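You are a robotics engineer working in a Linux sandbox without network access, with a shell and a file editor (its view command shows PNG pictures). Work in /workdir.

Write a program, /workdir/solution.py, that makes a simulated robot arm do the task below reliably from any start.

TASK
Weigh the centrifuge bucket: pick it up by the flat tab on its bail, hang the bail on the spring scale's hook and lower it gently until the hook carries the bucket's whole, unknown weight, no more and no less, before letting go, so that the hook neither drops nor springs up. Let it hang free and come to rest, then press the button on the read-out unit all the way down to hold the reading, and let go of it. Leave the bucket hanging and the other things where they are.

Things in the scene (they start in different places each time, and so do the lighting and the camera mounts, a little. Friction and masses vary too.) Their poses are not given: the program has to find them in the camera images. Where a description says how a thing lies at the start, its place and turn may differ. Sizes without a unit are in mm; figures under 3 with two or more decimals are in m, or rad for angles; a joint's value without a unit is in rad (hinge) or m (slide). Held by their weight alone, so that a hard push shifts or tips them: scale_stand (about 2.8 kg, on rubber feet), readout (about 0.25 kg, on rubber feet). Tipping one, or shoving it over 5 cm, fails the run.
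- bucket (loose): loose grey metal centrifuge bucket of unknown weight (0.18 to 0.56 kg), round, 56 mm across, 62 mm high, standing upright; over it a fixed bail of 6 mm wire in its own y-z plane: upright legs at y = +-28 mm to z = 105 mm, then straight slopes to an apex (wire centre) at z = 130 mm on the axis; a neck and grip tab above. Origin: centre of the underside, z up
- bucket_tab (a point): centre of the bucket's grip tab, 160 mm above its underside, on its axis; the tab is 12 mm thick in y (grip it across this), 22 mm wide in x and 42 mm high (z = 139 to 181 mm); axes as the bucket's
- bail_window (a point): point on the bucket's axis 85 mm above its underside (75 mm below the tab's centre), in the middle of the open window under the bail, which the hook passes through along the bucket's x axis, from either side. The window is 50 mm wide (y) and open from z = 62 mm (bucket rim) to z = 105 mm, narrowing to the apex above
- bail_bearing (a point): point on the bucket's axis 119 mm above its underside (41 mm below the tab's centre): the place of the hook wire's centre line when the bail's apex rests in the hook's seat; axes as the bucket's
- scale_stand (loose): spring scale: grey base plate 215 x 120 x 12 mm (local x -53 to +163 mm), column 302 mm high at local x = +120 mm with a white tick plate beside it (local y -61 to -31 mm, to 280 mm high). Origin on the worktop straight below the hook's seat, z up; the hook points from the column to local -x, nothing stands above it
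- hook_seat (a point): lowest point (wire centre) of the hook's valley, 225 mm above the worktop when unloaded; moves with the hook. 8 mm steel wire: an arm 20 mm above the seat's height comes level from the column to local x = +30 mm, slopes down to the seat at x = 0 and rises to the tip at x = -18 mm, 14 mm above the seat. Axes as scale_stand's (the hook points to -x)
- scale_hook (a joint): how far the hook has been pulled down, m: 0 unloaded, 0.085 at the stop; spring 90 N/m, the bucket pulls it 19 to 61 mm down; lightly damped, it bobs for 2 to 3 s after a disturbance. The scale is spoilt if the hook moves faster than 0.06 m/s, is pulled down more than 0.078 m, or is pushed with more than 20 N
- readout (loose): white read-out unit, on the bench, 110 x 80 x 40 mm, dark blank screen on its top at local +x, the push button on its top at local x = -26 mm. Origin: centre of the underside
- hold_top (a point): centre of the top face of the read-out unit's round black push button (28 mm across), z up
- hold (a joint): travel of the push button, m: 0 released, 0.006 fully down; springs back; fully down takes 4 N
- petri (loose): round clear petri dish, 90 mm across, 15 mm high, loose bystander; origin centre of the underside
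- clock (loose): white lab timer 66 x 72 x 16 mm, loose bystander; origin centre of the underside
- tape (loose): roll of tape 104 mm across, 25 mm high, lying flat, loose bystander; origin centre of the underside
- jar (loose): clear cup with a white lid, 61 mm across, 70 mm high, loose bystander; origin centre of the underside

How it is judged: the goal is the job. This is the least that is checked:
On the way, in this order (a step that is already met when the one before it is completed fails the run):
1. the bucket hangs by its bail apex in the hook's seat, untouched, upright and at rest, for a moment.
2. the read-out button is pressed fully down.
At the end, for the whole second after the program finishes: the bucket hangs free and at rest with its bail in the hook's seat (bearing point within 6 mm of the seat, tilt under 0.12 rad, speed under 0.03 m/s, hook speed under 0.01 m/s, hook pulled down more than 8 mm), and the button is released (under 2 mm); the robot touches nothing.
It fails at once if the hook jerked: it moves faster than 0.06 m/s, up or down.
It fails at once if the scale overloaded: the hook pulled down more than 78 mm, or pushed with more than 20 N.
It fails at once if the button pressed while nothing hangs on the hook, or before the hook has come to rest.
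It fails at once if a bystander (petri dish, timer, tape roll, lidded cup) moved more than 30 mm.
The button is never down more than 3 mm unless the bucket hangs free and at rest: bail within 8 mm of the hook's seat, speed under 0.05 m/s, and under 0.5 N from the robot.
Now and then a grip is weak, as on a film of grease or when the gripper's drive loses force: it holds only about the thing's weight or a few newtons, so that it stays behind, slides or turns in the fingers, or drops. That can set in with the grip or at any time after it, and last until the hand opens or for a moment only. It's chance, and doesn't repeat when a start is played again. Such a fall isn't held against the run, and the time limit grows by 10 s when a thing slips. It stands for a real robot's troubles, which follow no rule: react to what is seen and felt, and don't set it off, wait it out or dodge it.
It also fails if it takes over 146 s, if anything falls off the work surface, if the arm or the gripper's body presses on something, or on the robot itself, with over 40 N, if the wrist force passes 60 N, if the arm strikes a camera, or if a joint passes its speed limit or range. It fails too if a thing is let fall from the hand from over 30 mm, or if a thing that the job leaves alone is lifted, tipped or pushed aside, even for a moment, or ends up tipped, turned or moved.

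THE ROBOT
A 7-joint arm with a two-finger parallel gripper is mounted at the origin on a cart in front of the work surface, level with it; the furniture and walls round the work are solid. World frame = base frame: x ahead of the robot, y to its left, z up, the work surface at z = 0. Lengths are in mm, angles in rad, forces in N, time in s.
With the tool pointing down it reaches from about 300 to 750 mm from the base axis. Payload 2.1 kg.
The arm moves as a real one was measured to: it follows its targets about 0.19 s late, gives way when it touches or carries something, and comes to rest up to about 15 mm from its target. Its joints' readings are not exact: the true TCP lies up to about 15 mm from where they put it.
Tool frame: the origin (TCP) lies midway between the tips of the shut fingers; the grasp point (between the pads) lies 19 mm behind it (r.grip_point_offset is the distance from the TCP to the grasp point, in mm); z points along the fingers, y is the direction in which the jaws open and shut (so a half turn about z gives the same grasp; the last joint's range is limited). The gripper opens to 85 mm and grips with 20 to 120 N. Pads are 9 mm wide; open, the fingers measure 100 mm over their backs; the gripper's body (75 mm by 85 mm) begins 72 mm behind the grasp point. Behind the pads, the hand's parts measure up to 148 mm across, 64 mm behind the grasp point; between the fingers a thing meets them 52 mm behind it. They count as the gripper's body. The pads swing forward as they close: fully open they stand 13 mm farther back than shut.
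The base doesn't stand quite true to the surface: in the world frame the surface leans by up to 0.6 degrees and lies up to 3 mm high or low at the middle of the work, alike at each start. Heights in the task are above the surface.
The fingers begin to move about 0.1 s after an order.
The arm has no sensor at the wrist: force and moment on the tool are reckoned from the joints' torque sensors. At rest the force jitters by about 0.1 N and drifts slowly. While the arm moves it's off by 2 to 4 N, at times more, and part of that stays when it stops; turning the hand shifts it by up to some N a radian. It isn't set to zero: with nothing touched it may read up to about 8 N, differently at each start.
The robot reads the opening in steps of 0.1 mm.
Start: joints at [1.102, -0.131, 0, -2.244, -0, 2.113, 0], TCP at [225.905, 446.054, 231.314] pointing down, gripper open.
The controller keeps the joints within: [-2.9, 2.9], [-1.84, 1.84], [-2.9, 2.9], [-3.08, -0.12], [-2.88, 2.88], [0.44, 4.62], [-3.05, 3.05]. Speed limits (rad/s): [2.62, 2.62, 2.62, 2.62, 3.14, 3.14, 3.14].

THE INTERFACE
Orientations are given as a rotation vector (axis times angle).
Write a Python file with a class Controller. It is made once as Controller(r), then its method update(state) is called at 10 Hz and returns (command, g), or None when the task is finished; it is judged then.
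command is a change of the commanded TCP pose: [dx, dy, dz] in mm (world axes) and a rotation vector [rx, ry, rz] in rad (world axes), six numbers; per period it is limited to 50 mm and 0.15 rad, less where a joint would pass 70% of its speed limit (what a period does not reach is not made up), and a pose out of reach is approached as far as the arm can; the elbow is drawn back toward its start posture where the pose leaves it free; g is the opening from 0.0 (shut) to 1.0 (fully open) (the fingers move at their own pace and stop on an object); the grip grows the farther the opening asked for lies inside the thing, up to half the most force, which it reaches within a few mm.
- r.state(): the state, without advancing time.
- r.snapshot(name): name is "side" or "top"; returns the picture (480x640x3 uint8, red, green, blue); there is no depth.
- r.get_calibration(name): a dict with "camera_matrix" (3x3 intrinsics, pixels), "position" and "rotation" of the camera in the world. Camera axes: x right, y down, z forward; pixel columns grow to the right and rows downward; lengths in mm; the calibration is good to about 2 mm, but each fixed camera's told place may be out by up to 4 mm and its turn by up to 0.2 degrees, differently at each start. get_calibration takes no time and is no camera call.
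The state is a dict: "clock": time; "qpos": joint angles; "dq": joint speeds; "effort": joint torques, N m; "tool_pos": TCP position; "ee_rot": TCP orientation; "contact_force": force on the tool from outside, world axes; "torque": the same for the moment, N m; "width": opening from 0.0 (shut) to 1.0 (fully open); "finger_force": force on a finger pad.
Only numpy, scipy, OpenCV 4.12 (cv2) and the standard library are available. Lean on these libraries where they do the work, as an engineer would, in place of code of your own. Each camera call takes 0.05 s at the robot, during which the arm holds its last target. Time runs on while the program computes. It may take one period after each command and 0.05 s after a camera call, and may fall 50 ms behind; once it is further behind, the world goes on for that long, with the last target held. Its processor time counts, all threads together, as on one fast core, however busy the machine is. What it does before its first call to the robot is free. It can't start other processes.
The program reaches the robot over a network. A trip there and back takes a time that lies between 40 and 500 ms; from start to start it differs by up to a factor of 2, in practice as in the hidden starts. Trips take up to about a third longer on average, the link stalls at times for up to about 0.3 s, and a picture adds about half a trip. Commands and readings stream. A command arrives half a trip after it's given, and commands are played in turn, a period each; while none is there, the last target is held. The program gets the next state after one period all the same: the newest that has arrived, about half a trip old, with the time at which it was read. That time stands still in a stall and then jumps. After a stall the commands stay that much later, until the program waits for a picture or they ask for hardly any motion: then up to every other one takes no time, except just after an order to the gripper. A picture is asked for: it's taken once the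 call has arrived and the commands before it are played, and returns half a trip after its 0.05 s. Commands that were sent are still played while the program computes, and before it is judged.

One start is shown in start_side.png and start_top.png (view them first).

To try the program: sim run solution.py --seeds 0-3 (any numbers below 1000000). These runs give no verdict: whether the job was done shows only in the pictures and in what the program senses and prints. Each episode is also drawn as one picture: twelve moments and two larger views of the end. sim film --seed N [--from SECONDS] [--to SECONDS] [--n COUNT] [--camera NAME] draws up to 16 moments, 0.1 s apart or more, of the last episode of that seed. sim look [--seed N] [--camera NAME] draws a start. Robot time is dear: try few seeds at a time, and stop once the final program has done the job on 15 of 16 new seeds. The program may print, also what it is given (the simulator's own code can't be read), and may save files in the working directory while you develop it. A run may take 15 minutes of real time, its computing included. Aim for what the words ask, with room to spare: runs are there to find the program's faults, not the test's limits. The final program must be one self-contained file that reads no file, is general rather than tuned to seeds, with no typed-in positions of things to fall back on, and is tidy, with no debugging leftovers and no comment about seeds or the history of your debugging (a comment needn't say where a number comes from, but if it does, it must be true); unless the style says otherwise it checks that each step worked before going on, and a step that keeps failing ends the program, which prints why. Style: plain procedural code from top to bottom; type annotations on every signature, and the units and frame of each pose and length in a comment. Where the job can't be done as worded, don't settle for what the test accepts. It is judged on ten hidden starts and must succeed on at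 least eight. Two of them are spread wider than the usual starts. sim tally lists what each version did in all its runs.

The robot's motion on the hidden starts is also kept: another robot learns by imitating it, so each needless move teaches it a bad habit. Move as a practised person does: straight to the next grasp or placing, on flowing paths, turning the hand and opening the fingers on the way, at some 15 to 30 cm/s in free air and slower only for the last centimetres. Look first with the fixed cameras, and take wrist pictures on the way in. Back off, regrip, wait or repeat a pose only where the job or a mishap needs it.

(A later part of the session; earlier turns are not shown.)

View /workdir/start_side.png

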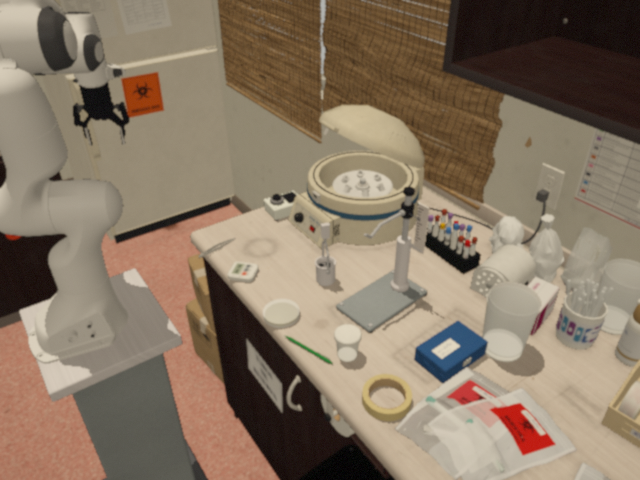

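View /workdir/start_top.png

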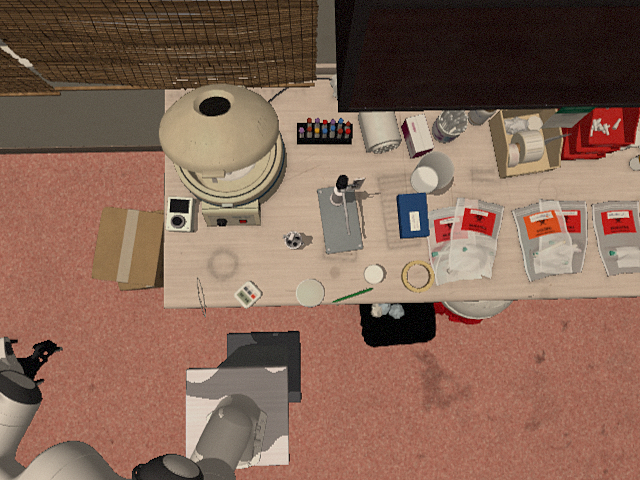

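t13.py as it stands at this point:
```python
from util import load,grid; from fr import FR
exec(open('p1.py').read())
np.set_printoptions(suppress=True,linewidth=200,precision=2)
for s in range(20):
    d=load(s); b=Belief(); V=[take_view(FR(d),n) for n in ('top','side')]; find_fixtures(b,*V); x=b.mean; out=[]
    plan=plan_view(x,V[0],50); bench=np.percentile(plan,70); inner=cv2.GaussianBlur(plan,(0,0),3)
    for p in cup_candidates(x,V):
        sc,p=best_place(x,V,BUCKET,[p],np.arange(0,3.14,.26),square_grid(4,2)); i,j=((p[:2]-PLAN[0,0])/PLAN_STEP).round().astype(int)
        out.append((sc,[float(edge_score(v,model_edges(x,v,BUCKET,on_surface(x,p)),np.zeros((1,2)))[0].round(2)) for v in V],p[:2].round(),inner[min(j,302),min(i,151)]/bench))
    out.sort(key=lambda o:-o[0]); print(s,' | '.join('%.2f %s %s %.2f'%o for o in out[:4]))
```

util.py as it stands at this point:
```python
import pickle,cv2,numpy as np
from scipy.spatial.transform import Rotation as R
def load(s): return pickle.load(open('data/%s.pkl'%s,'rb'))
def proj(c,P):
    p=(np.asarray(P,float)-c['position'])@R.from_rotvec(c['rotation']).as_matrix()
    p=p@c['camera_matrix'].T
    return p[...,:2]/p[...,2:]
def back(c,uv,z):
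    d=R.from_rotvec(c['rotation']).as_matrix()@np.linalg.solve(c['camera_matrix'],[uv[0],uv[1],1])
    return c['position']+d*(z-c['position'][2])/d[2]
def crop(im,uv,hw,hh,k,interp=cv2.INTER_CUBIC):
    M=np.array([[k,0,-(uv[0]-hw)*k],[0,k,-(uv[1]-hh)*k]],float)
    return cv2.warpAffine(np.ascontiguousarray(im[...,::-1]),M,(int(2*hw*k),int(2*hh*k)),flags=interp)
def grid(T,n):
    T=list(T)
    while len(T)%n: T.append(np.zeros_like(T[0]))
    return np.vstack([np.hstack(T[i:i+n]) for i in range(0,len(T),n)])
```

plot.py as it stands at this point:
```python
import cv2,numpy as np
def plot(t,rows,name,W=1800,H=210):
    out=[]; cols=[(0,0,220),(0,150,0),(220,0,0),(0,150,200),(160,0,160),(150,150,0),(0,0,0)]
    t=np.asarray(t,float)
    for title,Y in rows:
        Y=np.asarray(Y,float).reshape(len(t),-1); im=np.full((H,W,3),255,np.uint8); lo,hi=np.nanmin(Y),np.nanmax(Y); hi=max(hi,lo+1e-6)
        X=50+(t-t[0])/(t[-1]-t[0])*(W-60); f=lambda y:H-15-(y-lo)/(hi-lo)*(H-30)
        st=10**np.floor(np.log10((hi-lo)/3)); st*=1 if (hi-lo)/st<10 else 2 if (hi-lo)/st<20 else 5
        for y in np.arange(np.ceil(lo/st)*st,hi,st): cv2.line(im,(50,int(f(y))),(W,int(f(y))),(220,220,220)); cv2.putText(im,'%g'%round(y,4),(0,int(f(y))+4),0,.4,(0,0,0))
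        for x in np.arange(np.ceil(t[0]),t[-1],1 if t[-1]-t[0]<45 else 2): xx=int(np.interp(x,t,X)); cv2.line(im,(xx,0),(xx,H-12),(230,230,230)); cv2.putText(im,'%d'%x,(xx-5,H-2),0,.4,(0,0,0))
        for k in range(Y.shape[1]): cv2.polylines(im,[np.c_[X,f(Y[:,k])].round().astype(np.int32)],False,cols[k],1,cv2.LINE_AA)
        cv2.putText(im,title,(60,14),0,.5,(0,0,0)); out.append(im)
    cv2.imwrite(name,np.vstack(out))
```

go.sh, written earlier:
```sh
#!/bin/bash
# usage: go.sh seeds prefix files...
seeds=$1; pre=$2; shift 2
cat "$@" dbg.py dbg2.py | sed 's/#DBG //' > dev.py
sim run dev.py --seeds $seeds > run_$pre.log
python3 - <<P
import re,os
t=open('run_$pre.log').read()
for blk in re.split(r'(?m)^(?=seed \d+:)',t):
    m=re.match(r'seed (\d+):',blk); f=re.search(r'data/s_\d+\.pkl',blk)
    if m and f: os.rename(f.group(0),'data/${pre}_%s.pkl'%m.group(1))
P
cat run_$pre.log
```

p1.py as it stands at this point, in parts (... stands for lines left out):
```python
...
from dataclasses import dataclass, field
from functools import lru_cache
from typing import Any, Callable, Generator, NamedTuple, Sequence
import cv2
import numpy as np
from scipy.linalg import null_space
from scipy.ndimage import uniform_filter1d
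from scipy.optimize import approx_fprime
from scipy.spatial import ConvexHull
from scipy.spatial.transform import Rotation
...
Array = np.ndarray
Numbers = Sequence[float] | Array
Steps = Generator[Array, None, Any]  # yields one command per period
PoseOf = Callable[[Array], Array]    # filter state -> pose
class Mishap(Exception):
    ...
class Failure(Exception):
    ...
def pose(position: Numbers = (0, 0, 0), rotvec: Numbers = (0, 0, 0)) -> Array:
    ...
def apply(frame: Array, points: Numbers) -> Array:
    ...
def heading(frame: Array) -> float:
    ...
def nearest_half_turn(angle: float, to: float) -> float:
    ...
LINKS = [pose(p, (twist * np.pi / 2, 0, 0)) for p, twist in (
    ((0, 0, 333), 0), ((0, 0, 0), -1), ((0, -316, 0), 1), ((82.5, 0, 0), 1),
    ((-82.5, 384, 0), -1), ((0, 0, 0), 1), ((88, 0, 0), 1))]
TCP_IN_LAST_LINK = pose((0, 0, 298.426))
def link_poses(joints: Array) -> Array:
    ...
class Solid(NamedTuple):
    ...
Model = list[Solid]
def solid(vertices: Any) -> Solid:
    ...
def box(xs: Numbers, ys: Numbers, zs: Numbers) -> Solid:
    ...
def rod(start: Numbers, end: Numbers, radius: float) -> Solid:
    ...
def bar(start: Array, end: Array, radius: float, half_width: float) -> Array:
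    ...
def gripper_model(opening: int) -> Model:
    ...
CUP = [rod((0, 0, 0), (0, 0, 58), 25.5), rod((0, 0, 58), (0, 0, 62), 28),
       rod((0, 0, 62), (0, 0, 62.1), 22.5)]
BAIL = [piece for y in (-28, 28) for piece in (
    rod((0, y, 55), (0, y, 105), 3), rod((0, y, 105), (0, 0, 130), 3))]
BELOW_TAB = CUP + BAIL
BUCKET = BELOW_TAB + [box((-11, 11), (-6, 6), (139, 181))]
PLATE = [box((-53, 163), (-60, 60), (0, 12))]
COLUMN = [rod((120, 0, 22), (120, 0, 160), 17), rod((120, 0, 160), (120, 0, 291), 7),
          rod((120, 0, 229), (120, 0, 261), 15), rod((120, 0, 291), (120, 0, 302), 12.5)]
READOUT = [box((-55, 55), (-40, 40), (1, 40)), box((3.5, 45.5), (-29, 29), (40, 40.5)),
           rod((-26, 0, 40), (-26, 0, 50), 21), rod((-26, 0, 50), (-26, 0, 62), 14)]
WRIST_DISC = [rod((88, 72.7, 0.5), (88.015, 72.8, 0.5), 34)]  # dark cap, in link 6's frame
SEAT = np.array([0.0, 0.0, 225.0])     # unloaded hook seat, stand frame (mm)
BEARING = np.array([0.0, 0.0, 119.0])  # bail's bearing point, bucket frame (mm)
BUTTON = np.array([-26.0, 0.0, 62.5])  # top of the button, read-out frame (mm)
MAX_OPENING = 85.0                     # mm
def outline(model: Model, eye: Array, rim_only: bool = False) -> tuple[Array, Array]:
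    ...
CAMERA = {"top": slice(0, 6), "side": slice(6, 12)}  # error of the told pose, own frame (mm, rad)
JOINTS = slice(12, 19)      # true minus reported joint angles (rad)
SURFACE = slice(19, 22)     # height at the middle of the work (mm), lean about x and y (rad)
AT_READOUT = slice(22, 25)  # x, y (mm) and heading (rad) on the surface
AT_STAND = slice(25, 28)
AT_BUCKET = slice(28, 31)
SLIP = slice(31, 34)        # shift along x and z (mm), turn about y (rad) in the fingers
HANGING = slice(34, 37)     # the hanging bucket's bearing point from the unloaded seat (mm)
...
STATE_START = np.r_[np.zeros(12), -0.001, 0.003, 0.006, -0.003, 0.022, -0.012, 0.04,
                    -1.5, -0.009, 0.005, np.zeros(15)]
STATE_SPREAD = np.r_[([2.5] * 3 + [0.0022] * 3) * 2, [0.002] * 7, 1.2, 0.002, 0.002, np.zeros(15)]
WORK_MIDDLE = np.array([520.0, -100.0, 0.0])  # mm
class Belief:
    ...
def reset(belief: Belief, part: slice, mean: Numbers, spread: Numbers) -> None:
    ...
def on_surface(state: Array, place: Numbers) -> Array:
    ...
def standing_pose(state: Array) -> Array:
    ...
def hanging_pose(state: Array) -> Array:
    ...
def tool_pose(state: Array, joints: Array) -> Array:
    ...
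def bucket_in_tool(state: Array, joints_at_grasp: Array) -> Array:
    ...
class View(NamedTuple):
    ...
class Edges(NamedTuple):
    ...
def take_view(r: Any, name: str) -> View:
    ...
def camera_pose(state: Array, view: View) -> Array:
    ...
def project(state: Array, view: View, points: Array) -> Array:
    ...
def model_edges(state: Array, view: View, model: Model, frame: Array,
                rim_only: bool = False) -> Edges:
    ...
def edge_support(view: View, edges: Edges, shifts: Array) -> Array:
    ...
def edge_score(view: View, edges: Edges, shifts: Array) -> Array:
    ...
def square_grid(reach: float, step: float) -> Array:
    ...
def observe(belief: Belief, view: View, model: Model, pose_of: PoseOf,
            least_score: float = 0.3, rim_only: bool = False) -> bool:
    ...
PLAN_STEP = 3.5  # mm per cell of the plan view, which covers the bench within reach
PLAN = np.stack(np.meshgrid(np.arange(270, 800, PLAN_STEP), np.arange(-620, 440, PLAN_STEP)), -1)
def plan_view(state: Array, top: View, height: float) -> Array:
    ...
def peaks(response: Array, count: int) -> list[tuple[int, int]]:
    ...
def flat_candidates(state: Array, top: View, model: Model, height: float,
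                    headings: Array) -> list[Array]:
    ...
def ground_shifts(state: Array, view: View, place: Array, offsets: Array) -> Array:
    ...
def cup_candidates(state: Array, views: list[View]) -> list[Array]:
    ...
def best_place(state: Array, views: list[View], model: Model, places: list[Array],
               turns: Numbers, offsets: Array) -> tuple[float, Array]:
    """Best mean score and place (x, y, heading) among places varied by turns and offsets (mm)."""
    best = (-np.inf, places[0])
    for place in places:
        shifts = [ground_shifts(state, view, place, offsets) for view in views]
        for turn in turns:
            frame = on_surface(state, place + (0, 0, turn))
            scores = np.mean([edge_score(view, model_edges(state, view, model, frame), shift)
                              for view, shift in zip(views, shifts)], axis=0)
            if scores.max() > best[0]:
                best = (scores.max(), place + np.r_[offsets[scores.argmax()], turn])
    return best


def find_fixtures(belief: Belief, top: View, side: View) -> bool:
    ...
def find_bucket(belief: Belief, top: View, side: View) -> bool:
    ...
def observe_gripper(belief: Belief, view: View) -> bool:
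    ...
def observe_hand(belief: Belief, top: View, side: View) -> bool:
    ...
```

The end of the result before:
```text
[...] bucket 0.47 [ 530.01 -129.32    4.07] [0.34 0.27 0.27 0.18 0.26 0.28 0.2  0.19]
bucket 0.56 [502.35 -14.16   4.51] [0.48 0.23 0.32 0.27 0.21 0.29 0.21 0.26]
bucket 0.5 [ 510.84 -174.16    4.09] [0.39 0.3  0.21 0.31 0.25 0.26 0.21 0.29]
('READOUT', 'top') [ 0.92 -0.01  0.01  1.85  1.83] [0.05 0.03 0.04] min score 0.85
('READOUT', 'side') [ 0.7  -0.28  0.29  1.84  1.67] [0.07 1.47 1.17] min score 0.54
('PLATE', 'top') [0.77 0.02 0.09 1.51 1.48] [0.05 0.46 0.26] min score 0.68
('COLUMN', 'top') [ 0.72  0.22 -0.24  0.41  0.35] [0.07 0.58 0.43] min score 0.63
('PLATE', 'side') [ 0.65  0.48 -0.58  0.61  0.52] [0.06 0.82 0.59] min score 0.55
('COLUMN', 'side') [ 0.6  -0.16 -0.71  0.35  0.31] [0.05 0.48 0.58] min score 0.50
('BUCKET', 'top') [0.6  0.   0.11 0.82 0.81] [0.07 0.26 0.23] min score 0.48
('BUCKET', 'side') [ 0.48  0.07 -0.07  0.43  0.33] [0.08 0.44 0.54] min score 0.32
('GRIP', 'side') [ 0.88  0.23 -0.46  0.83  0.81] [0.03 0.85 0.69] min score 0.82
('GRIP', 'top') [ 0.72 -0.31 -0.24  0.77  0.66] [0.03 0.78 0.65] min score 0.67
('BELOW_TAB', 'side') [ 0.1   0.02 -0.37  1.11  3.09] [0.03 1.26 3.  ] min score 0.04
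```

```bash
cd /workdir; python3 - <<'E'
s=open('p1.py').read()
s=s.replace('''            scores = np.mean([edge_score(view, model_edges(state, view, model, frame), shift)
                              for view, shift in zip(views, shifts)], axis=0)
''','''            each = [edge_score(view, model_edges(state, view, model, frame), shift).clip(0)
                    for view, shift in zip(views, shifts)]
            scores = np.prod(each, axis=0) ** (1 / len(views))
''')
open('p1.py','w').write(s)
E
OMP_NUM_THREADS=1 python3 t13.py | cut -c1-90; ./go.sh 7,20,21,22 d p1.py p2.py | grep -v -e fixture -e READOUT -e PLATE -e COLUMN
```

```text
0 0.38 [0.49, 0.29] [494. 134.] 0.71 | 0.28 [0.51, 0.15] [ 324. -448.] 0.93 | 0.27 [0.32, 
1 0.49 [0.61, 0.4] [540. 162.] 0.67 | 0.28 [0.49, 0.16] [ 324. -452.] 0.92 | 0.27 [0.28, 0
2 0.46 [0.57, 0.37] [538. 186.] 0.74 | 0.38 [0.4, 0.36] [497.  73.] 0.96 | 0.29 [0.54, 0.1
3 0.50 [0.61, 0.4] [555. 159.] 0.68 | 0.29 [0.42, 0.2] [ 323. -513.] 0.84 | 0.29 [0.5, 0.1
4 0.55 [0.74, 0.41] [442. 182.] 0.64 | 0.28 [0.35, 0.23] [616. -44.] 0.71 | 0.28 [0.49, 0.
5 0.50 [0.53, 0.47] [ 570. -139.] 0.72 | 0.29 [0.46, 0.18] [ 322. -454.] 0.89 | 0.28 [0.35
6 0.47 [0.47, 0.46] [ 515. -111.] 0.78 | 0.28 [0.44, 0.18] [ 326. -456.] 0.92 | 0.26 [0.43
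7 0.64 [0.63, 0.67] [471. -32.] 0.69 | 0.31 [0.39, 0.24] [738. 131.] 0.87 | 0.28 [0.34, 0.
8 0.51 [0.57, 0.45] [532.  -7.] 0.70 | 0.29 [0.35, 0.24] [616.  28.] 0.62 | 0.27 [0.43, 0.
9 0.56 [0.58, 0.53] [531.  -2.] 0.71 | 0.29 [0.36, 0.23] [ 671. -351.] 0.56 | 0.28 [0.31, 
10 0.43 [0.57, 0.32] [613. 154.] 0.74 | 0.27 [0.34, 0.22] [616.  34.] 0.72 | 0.26 [0.48, 0
11 0.53 [0.65, 0.44] [532. -25.] 0.68 | 0.28 [0.34, 0.22] [ 450. -210.] 0.86 | 0.25 [0.47,
12 0.54 [0.58, 0.51] [496.  21.] 0.70 | 0.29 [0.35, 0.23] [618. -42.] 0.71 | 0.28 [0.5, 0.
13 0.51 [0.48, 0.53] [ 518. -218.] 0.84 | 0.31 [0.31, 0.3] [596.  36.] 0.83 | 0.27 [0.31, 
14 0.49 [0.56, 0.42] [443. -20.] 0.71 | 0.28 [0.46, 0.17] [ 323. -452.] 0.91 | 0.28 [0.32,
15 0.55 [0.51, 0.61] [ 457. -154.] 0.82 | 0.29 [0.32, 0.26] [615.  29.] 0.70 | 0.28 [0.44,
16 0.58 [0.7, 0.48] [536.  84.] 0.67 | 0.30 [0.46, 0.19] [ 324. -458.] 0.91 | 0.29 [0.35, 
17 0.43 [0.42, 0.44] [ 532. -128.] 0.80 | 0.31 [0.36, 0.26] [615.  33.] 0.71 | 0.26 [0.45,
18 0.51 [0.53, 0.49] [501. -12.] 0.69 | 0.30 [0.34, 0.27] [615.  32.] 0.65 | 0.29 [0.49, 0
19 0.50 [0.48, 0.51] [ 508. -178.] 0.80 | 0.29 [0.49, 0.17] [ 324. -452.] 0.91 | 0.29 [0.4
seed 7: ran (35.63 s, 1.02 s of it while the program computed)
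  peaks (forces smoothed over 0.04 s; joint_speed as a share of its limit): {'wrist_N': 11.39, 'joint_speed': 0.37}
  printed:
    trip 0.24443333333333336 6
    bucket 0.65 [471.68 -30.65   4.43] [0.6  0.24 0.25 0.25 0.21 0.24 0.25 0.17]
       obs BUCKET     top  score 0.64 shift [0.5  0.19] sd [0.83 0.82]
       obs BUCKET     side score 0.68 shift [-0.12 -0.31] sd [0.43 0.34]
       obs GRIP       side score 0.85 shift [ 0.63 -0.25] sd [0.83 0.82]
       obs GRIP       top  score 0.67 shift [-0.38  0.5 ] sd [0.83 0.73]
    [0.0] approach
    [6.5] close
    grip 10.271662763466043 58.05939380879863 short [-1.17 -0.41 -2.03]
    [7.3] carry
       obs GRIP       side score 0.73 shift [-0.19  0.  ] sd [0.48 0.6 ]
       obs WRIST_DISC top  score 1.09 shift [-0.38  0.81] sd [0.85 0.79]
       obs BELOW_TAB  side score 0.45 shift [ 0.38 -0.75] sd [0.94 3.22]
    in tool [  2.58   0.   143.37] slip [ 0.25 -1.78  0.62] sag [-0.06 -2.71 10.31]
    [11.2] thread
    [14.9] load
    weight 3.498047525415759 38.86719472684177
    [17.3] feel
    felt - balance [18.06 20.5  20.37 21.74 18.9  19.93 18.63 19.85]
      rest force [-1.28  0.11 -0.13] [0.09 0.06 0.11] depth 32.9 xy [-3.01  3.87]
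      rest force [-0.58  0.05 -0.08] [0.07 0.04 0.11] depth 34.8 xy [-3.86  3.76]
    [19.9] ease
    [25.5] open
    released 50 depth 34.67457702020613 [-0.08 -0.03 -0.03]
    [25.5] to button
       obs GRIP       side score 0.79 shift [-0.18  0.06] sd [0.25 0.21]
       obs WRIST_DISC top  score 1.09 shift [ 0.38 -0.56] sd [0.22 0.2 ]
       obs BELOW_TAB  side score 0.52 shift [ 0.   -1.19] sd [1.08 3.03]
       obs BELOW_TAB  side score 0.51 shift [ 0.   -1.19] sd [1.07 3.03]
    hanging [ -0.02   0.3  -36.59] bearing at release [-3.5  -2.97  1.63]
    [29.6] press
    press 12.421727719448672 5.202456348678346 [  3.48  -2.78 -15.8 ]
    Done: the bucket pulls the hook down 37 mm.
    data/s_1799217930645308325.pkl
seed 20: ran (45.48 s, 1.05 s of it while the program computed)
  peaks (forces smoothed over 0.04 s; joint_speed as a share of its limit): {'wrist_N': 15.87, 'joint_speed': 0.28}
  printed:
    trip 0.3 7
    bucket 0.52 [ 477.18 -185.16    4.35] [0.45 0.27 0.23 0.22 0.22 0.2  0.19 0.18]
       obs BUCKET     top  score 0.76 shift [ 0.   -0.19] sd [0.78 0.79]
       obs BUCKET     side score 0.37 shift [-0.37  0.19] sd [0.4  0.29]
       obs GRIP       side score 0.90 shift [0.12 0.25] sd [0.86 0.82]
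       obs GRIP       top  score 0.72 shift [ 1.31 -0.32] sd [0.83 0.71]
    [0.0] approach
    [7.3] close
    grip 10.152224824355972 59.66483165791942 short [-0.45 -0.25 -1.03]
    [8.2] carry
       obs GRIP       side score 0.81 shift [0.81 0.63] sd [0.57 0.68]
       obs WRIST_DISC top  score 1.05 shift [0.5  0.06] sd [0.81 0.81]
       obs BELOW_TAB  side score 0.42 shift [-0.06 -0.5 ] sd [0.9 3.3]
    in tool [  1.61   0.   141.93] slip [-0.05 -1.46 -0.12] sag [-1.45 -1.83 11.33]
    [11.9] thread
    [15.4] load
    weight 3.475163662550308 38.61292958389232
    [18.6] feel
    felt - balance [-4.38 -1.88 -1.09 -2.21 -2.93 -4.22 -2.01 -5.26 -5.79 -4.06 -4.13]
      rest force [-0.88  0.52  0.26] [0.1  0.05 0.08] depth 39.6 xy [-2.52 -2.77]
      rest force [-0.97  0.69 -0.27] [0.49 0.35 0.07] depth 34.3 xy [-2.73 -3.11]
      rest force [ 1.02 -0.84  0.18] [0.06 0.05 0.06] depth 39.0 xy [-2.95 -3.34]
      rest force [-1.02  0.73 -0.04] [0.06 0.05 0.04] depth 37.5 xy [-2.79 -3.16]
      rest force [-1.19  0.87 -0.01] [0.08 0.09 0.1 ] depth 37.3 xy [-2.75 -3.13]
      rest force [-0.14  0.01 -0.01] [0.32 0.24 0.04] depth 35.6 xy [-2.98 -3.36]
    [28.3] ease
    [34.3] open
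    released 53 depth 35.65224973031911 [-0.17  0.1   0.14]
    [34.3] to button
       obs GRIP       side score 0.83 shift [ 0.69 -0.56] sd [0.22 0.19]
       obs WRIST_DISC top  score 1.11 shift [0.31 0.  ] sd [0.26 0.22]
       obs BELOW_TAB  side score 0.51 shift [-1.13 -0.75] sd [1.13 3.07]
       obs BELOW_TAB  side score 0.51 shift [-1.06 -0.75] sd [1.13 3.08]
    hanging [ -1.18   1.91 -38.11] bearing at release [-2.09  2.03  3.2 ]
    [39.1] press
    press 14.928251177859188 6.107778084248331 [  4.22  -1.23 -14.89]
    Done: the bucket pulls the hook down 38 mm.
    data/s_1799217938277157434.pkl
seed 21: ran (36.88 s, 1.02 s of it while the program computed)
  peaks (forces smoothed over 0.04 s; joint_speed as a share of its limit): {'wrist_N': 12.09, 'joint_speed': 0.21}
  printed:
    trip 0.30556666666666665 7
    bucket 0.57 [431.02 190.68   2.74] [0.42 0.27 0.3  0.23 0.21 0.18 0.2  0.2 ]
       obs BUCKET     top  score 0.67 shift [-0.38 -0.31] sd [0.87 0.86]
       obs BUCKET     side score 0.51 shift [-0.18  0.63] sd [0.54 0.48]
       obs GRIP       side score 0.86 shift [ 0.13 -0.56] sd [0.8 0.8]
       obs GRIP       top  score 0.71 shift [-2.06 -0.25] sd [0.71 0.61]
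    [0.0] approach
    [6.1] close
    grip 10.271662763466043 58.92050832103109 short [-1.33  0.41 -1.43]
    [7.0] carry
       obs GRIP       side score 0.81 shift [-0.18  0.81] sd [0.57 0.61]
       obs WRIST_DISC top  score 1.08 shift [-0.06  0.13] sd [0.79 0.81]
       obs BELOW_TAB  side score 0.51 shift [0.5  0.12] sd [1.04 3.37]
    in tool [  1.19   0.   144.68] slip [0.36 0.84 0.93] sag [ 0.28 -4.62 12.61]
    [12.2] thread
    [15.8] load
    weight 4.079223105649071 45.324701173878566
    [19.5] feel
    felt - balance [ 0.84  2.25  1.66  2.02  0.86  0.8  -0.43 -2.18 -0.82 -2.92 -2.15 -1.58 -1.9 ]
      rest force [-0.25 -0.13 -0.1 ] [0.04 0.04 0.06] depth 42.5 xy [-2.3   5.23]
    [20.8] ease
    [26.5] open
    released 50 depth 42.555466663115624 [ 0.01 -0.1  -0.13]
    [26.5] to button
       obs GRIP       side score 0.73 shift [-0.13  0.18] sd [0.25 0.24]
       obs WRIST_DISC top  score 1.04 shift [ 0.06 -0.31] sd [0.22 0.2 ]
       obs BELOW_TAB  side score 0.51 shift [0.06 2.81] sd [1.13 3.15]
       obs BELOW_TAB  side score 0.51 shift [0.   2.81] sd [1.13 3.15]
    hanging [ -0.07  -0.56 -47.73] bearing at release [-1.58 -3.32  4.99]
    [30.5] press
    press 12.82049251857452 3.775006197524789 [  0.59   0.51 -17.22]
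    Done: the bucket pulls the hook down 48 mm.
    data/s_1799217929068643208.pkl
seed 22: ran (32.06 s, 1.08 s of it while the program computed)
  peaks (forces smoothed over 0.04 s; joint_speed as a share of its limit): {'wrist_N': 6.15, 'joint_speed': 0.25}
  printed:
    trip 0.2639 6
    bucket 0.53 [532.01 -92.99   4.17] [0.42 0.26 0.25 0.2  0.22 0.26 0.18 0.2 ]
       obs BUCKET     top  score 0.57 shift [1.62 0.63] sd [0.79 0.79]
       obs BUCKET     side score 0.52 shift [-0.38 -1.12] sd [0.39 0.27]
       obs GRIP       side score 0.86 shift [ 0.25 -1.19] sd [0.83 0.8 ]
       obs GRIP       top  score 0.74 shift [-0.87 -0.63] sd [0.77 0.68]
    [0.0] approach
    [6.9] close
    grip 10.39110070257611 58.7422977163051 short [-1.68 -1.41 -0.96]
    [7.8] carry
       obs GRIP       side score 0.79 shift [0.07 0.07] sd [0.52 0.59]
       obs WRIST_DISC top  score 1.09 shift [0.56 1.18] sd [0.78 0.77]
       obs BELOW_TAB  side score 0.47 shift [ 1.12 -0.81] sd [1.23 3.24]
    in tool [  3.75   0.   142.69] slip [ 0.64 -1.83  1.65] sag [ 0.36 -1.37 13.1 ]
    [11.6] thread
    [14.9] load
    weight 5.1969185553621875 57.743539504024305
    [19.8] feel
    felt - balance [5.4  7.06 8.97 8.19 9.37 8.05 8.83 5.85 5.88 7.07 5.5  4.25 6.39 3.82 5.3  2.51 5.34]
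      rest force [-0.14 -0.09  0.26] [0.09 0.07 0.03] depth 54.9 xy [-0.69  5.31]
      rest force [-0.16  0.07  0.21] [0.07 0.02 0.07] depth 54.9 xy [-0.62  5.38]
      rest force [-2.28  1.4   0.01] [0.05 0.07 0.03] depth 53.5 xy [-0.32  5.48]
      rest force [-0.72  0.2  -0.13] [0.57 0.32 0.06] depth 50.7 xy [-0.76  5.32]
      rest force [ 1.64 -1.06  0.12] [0.09 0.06 0.03] depth 52.9 xy [-1.    5.28]
      rest force [-0.78  0.5  -0.03] [0.05 0.07 0.07] depth 52.6 xy [-0.71  5.36]
      rest force [-0.86  0.46 -0.  ] [0.07 0.02 0.03] depth 52.6 xy [-0.7   5.36]
    Mishap: the load in the hand does not come to nothing.
    [30.4] recover
    Stopped: the bucket is stuck between hand and hook, and letting go would drop it.
    data/s_1799217925022115433.pkl
seed 7 drawn, picture: /workdir/pics/film_41_7.png
seed 20 drawn, picture: /workdir/pics/film_41_20.png
seed 21 drawn, picture: /workdir/pics/film_41_21.png
seed 22 drawn, picture: /workdir/pics/film_41_22.png
4 run
```

```bash
cd /workdir; cat > pl4.py <<'E'
import sys
from util import *; from plot import plot
rows=[]; N=int(sys.argv[1])
for f in sys.argv[2:]:
    d=load(f); L=d['log']; T={n:k for k,n in d['tags']}; A=lambda k:np.array([l[k] for l in L]); k0=T['load']-10
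    s=np.arange(k0,k0+N).clip(0,T.get('to button',len(L)-5)+4); P=A('tool_pos'); u=P[k0,:2]/np.linalg.norm(P[k0,:2]); M=np.array([u,[-u[1],u[0]]]).T
    F=A('fb'); tr=(A('trim')-L[k0]['trim'])@M
    rows.append((f+' Frad(r) Ftan(g) Fz(b) trim rad/3(or) trim tan/3(mag) depth/10(teal) finger(blk)',np.c_[F[:,:2]@M,F[:,2],tr/3,(d['notes']['touch']-P[:,2])/10,A('finger_force')][s].clip(-4,6)))
plot(np.arange(N)/10,rows,'p.png',H=min(430,1720//len(rows)))
E
python3 pl4.py 170 d_7 d_20 d_21 d_22
```

View /workdir/p.png

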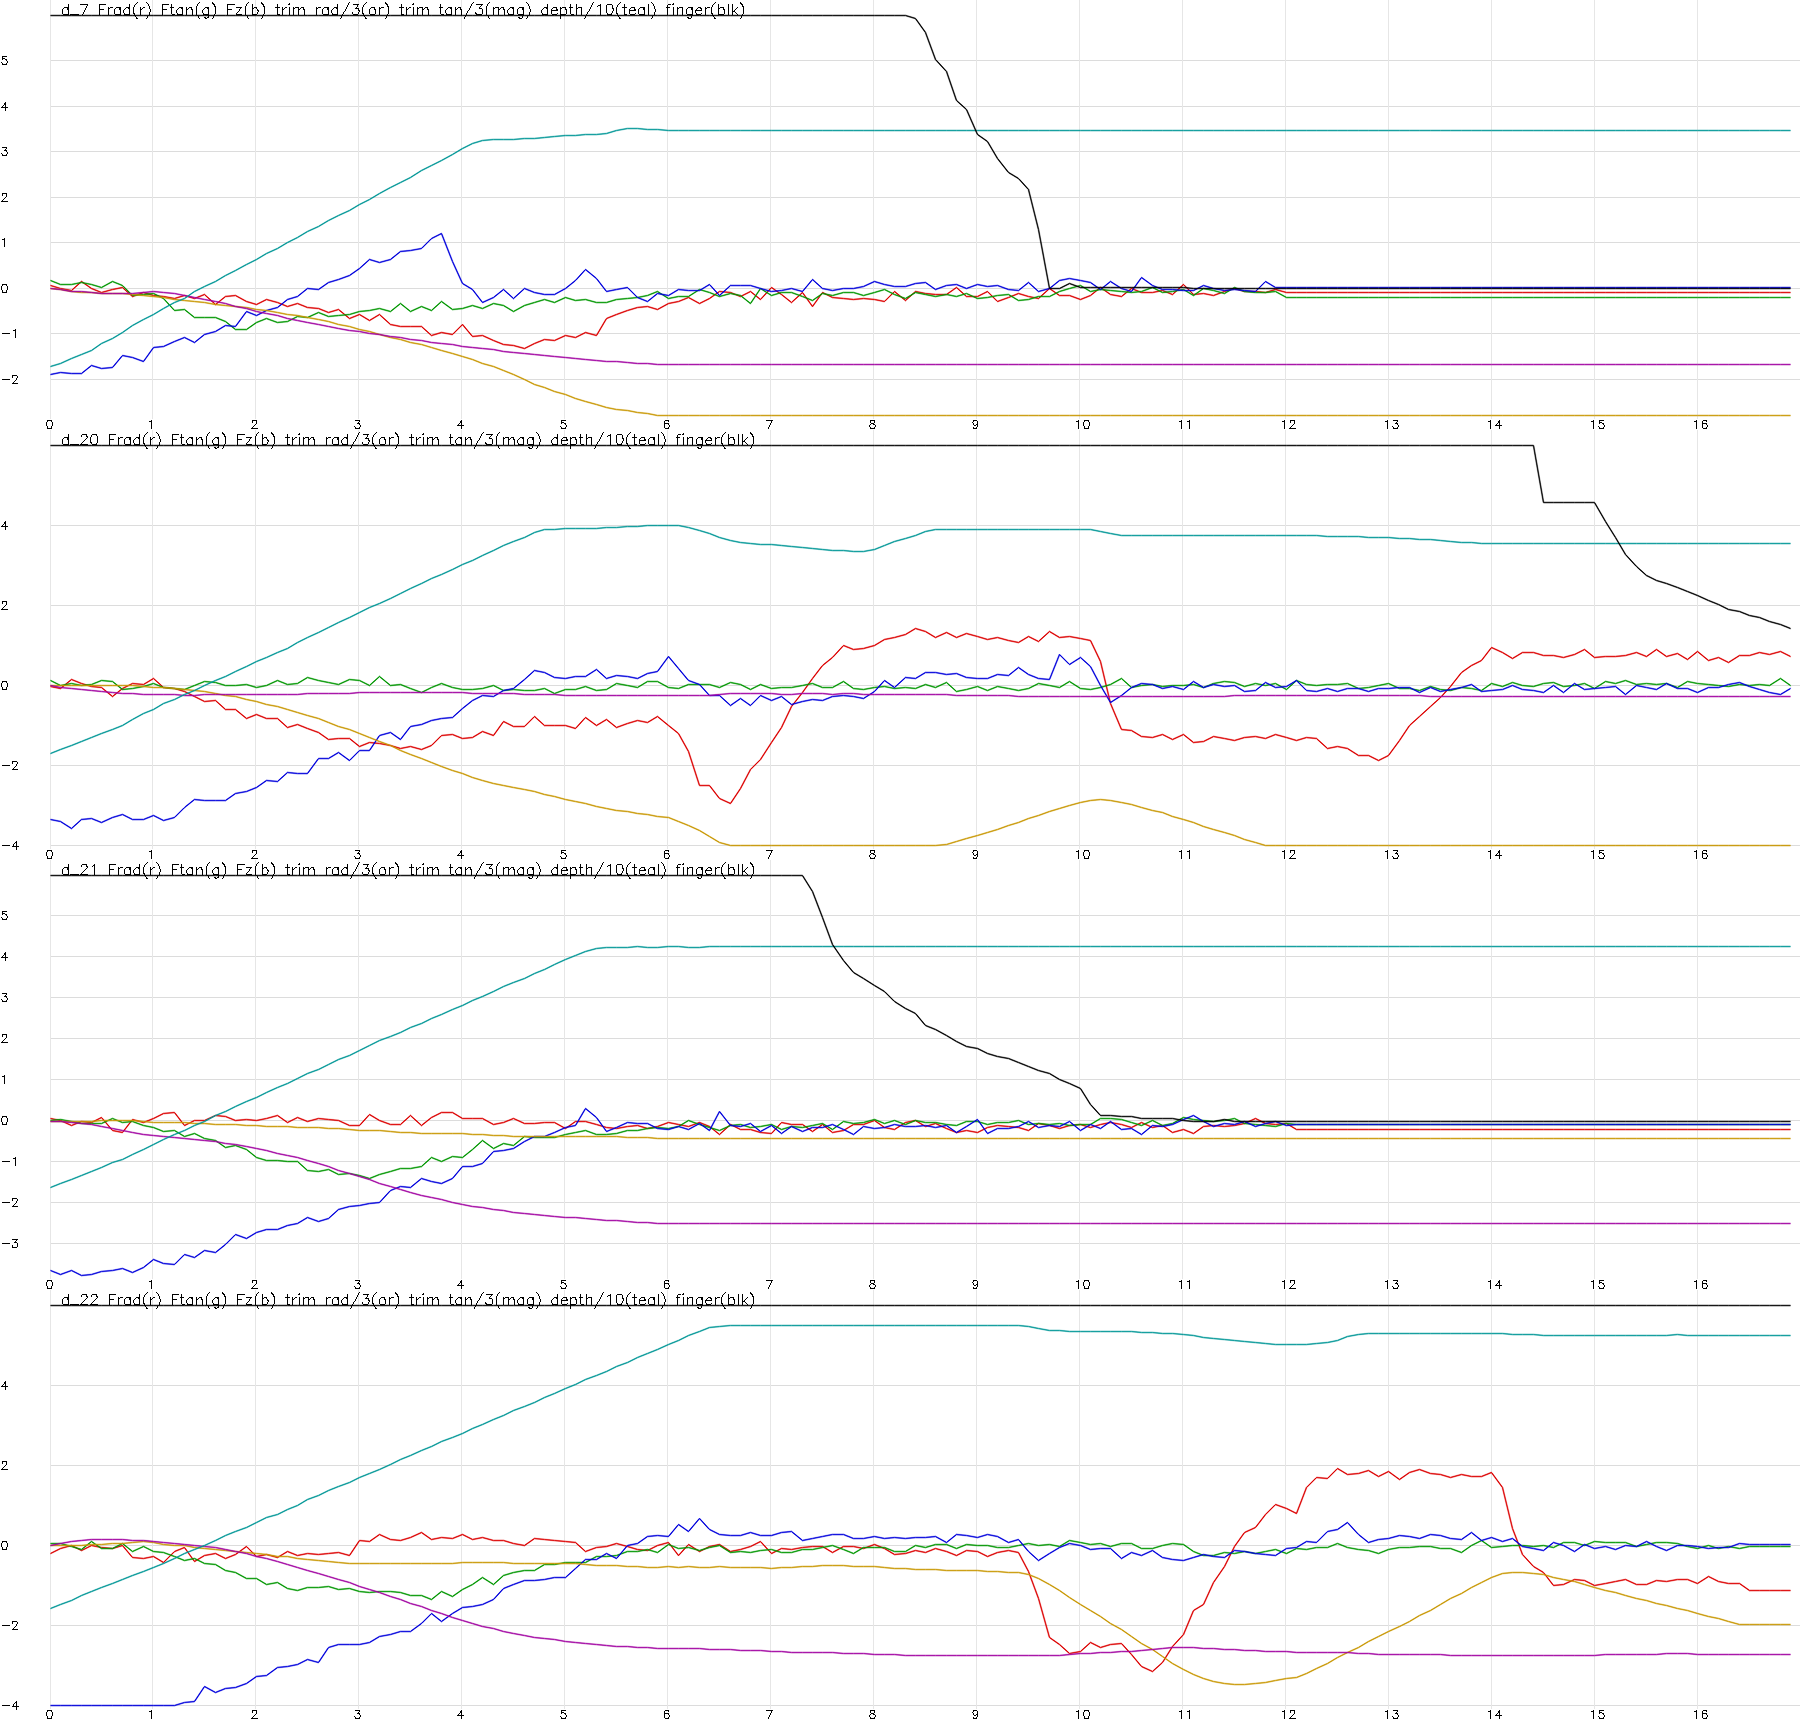

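```bash
cd /workdir; cat > seat.py <<'E'
import sys,glob
from util import *; from p1 import *
np.set_printoptions(suppress=True,linewidth=220,precision=2)
for f in [f for p in sys.argv[1:] for f in sorted(glob.glob('data/%s_*.pkl'%p))]:
    d=pickle.load(open(f,'rb')); L=d['log']; N=d['notes']; T={n:k for k,n in d['tags']}; O=d['obs']
    i=[k for k,o in enumerate(O) if o['name']=='BELOW_TAB'][0]; x=O[i+1]['mean'] if len(O)>i+1 else O[i]['mean']; k=T.get('ease',T['feel']+12)
    st=on_surface(x,x[AT_STAND]); tool=tool_pose(x,L[k]['qpos']); b=apply(np.linalg.inv(st),apply(tool@bucket_in_tool(x,N['grasp']),BEARING))-SEAT
    az=np.arctan2(st[1,3],st[0,3]); q=np.array([l['qpos'] for l in L])
    print(f[5:-4],'seat',b[:2],'stand',x[AT_STAND],'rel head %.2f'%(x[27]-az),'dq1357',1000*(q[k]-q[T['thread']])[[0,2,4,6]].round(3),'J',(x[JOINTS]-STATE_START[JOINTS])*1000,'top',x[:3],'side',x[6:9],'rot',R.from_matrix((np.linalg.inv(st)@tool@pose(rotvec=(np.pi,0,0)))[:3,:3]).as_rotvec()*100)
print(O[0]['C'],O[1]['C'])
E
OMP_NUM_THREADS=1 python3 seat.py c d
```

View /workdir/pics/film_41_21.png

```text
c_6 seat [-1.22  0.82] stand [ 555.42 -388.07    0.32] rel head 0.93 dq1357 [-135.  169.   -4.   -6.] J [-0.08 -1.08 -0.32  1.07 -0.63  0.95 -0.05] top [ 1.78 -0.67  0.94] side [-0.1   0.95 -3.5 ] rot [ 2.   -0.09  1.09]
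c_7 seat [-3.68 -2.75] stand [ 651.08 -299.66    0.12] rel head 0.55 dq1357 [-140.  190.  -41.   91.] J [-0.37 -0.86 -0.55  0.42 -0.31  0.65 -0.01] top [ 0.31 -0.76 -0.29] side [1.67 0.76 0.85] rot [ 1.2  -0.04  1.01]
c_8 seat [-2.76 -0.95] stand [ 480.62 -418.51    0.08] rel head 0.80 dq1357 [-281.  298.    8.   -2.] J [-1.16  1.41 -1.07  0.82 -0.26  0.81 -0.03] top [-1.5   0.21  2.51] side [-2.92 -0.88  1.24] rot [2.02 0.   0.95]
c_9 seat [-1.69 -2.23] stand [ 508.28 -358.67    0.21] rel head 0.82 dq1357 [-221.  244.   14.   45.] J [-0.4   1.27 -0.47  1.04 -1.52  0.87 -0.05] top [ 1.72  3.94 -0.24] side [ 2.09 -0.61 -0.27] rot [1.64 0.23 0.71]
d_20 seat [-2.49  4.11] stand [ 557.05 -404.52    0.22] rel head 0.85 dq1357 [-130.  185.  -25.   72.] J [-0.84  1.39 -0.55 -0.43  0.15  0.16  0.01] top [-2.23 -0.91  0.67] side [-1.84 -0.33 -1.48] rot [ 1.08 -0.91  1.08]
d_21 seat [-2.08 -4.24] stand [ 570.13 -341.66    0.01] rel head 0.55 dq1357 [-326.  343.  -20.  -19.] J [-0.31 -0.03 -0.2   1.88 -0.11  1.25 -0.08] top [1.33 1.18 2.97] side [ 1.06 -2.64 -0.11] rot [1.8  0.37 1.02]
d_22 seat [-2.28 -3.95] stand [ 564.94 -331.43   -0.25] rel head 0.28 dq1357 [-226.  197.    3.  161.] J [-1.32 -1.8  -1.23  2.21  0.17  1.3  -0.07] top [-1.72 -1.01  2.35] side [0.63 0.53 1.12] rot [1.48 0.76 0.56]
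d_7 seat [-3.79 -2.88] stand [ 651.17 -299.71    0.12] rel head 0.55 dq1357 [-139.  187.  -40.   89.] J [-0.42 -0.81 -0.59  0.37 -0.35  0.62 -0.  ] top [ 0.36 -0.78 -0.3 ] side [1.76 0.71 0.79] rot [1.74 0.7  1.01]
[[  -0.02   -1.      0.07  416.57]
 [  -1.      0.01   -0.04 -223.33]
 [   0.04   -0.07   -1.   1452.11]
 [   0.      0.      0.      1.  ]] [[    0.82    -0.32     0.48  -117.44]
 [   -0.58    -0.49     0.65 -1122.81]
 [    0.03    -0.81    -0.59   928.5 ]
 [    0.       0.       0.       1.  ]]
```

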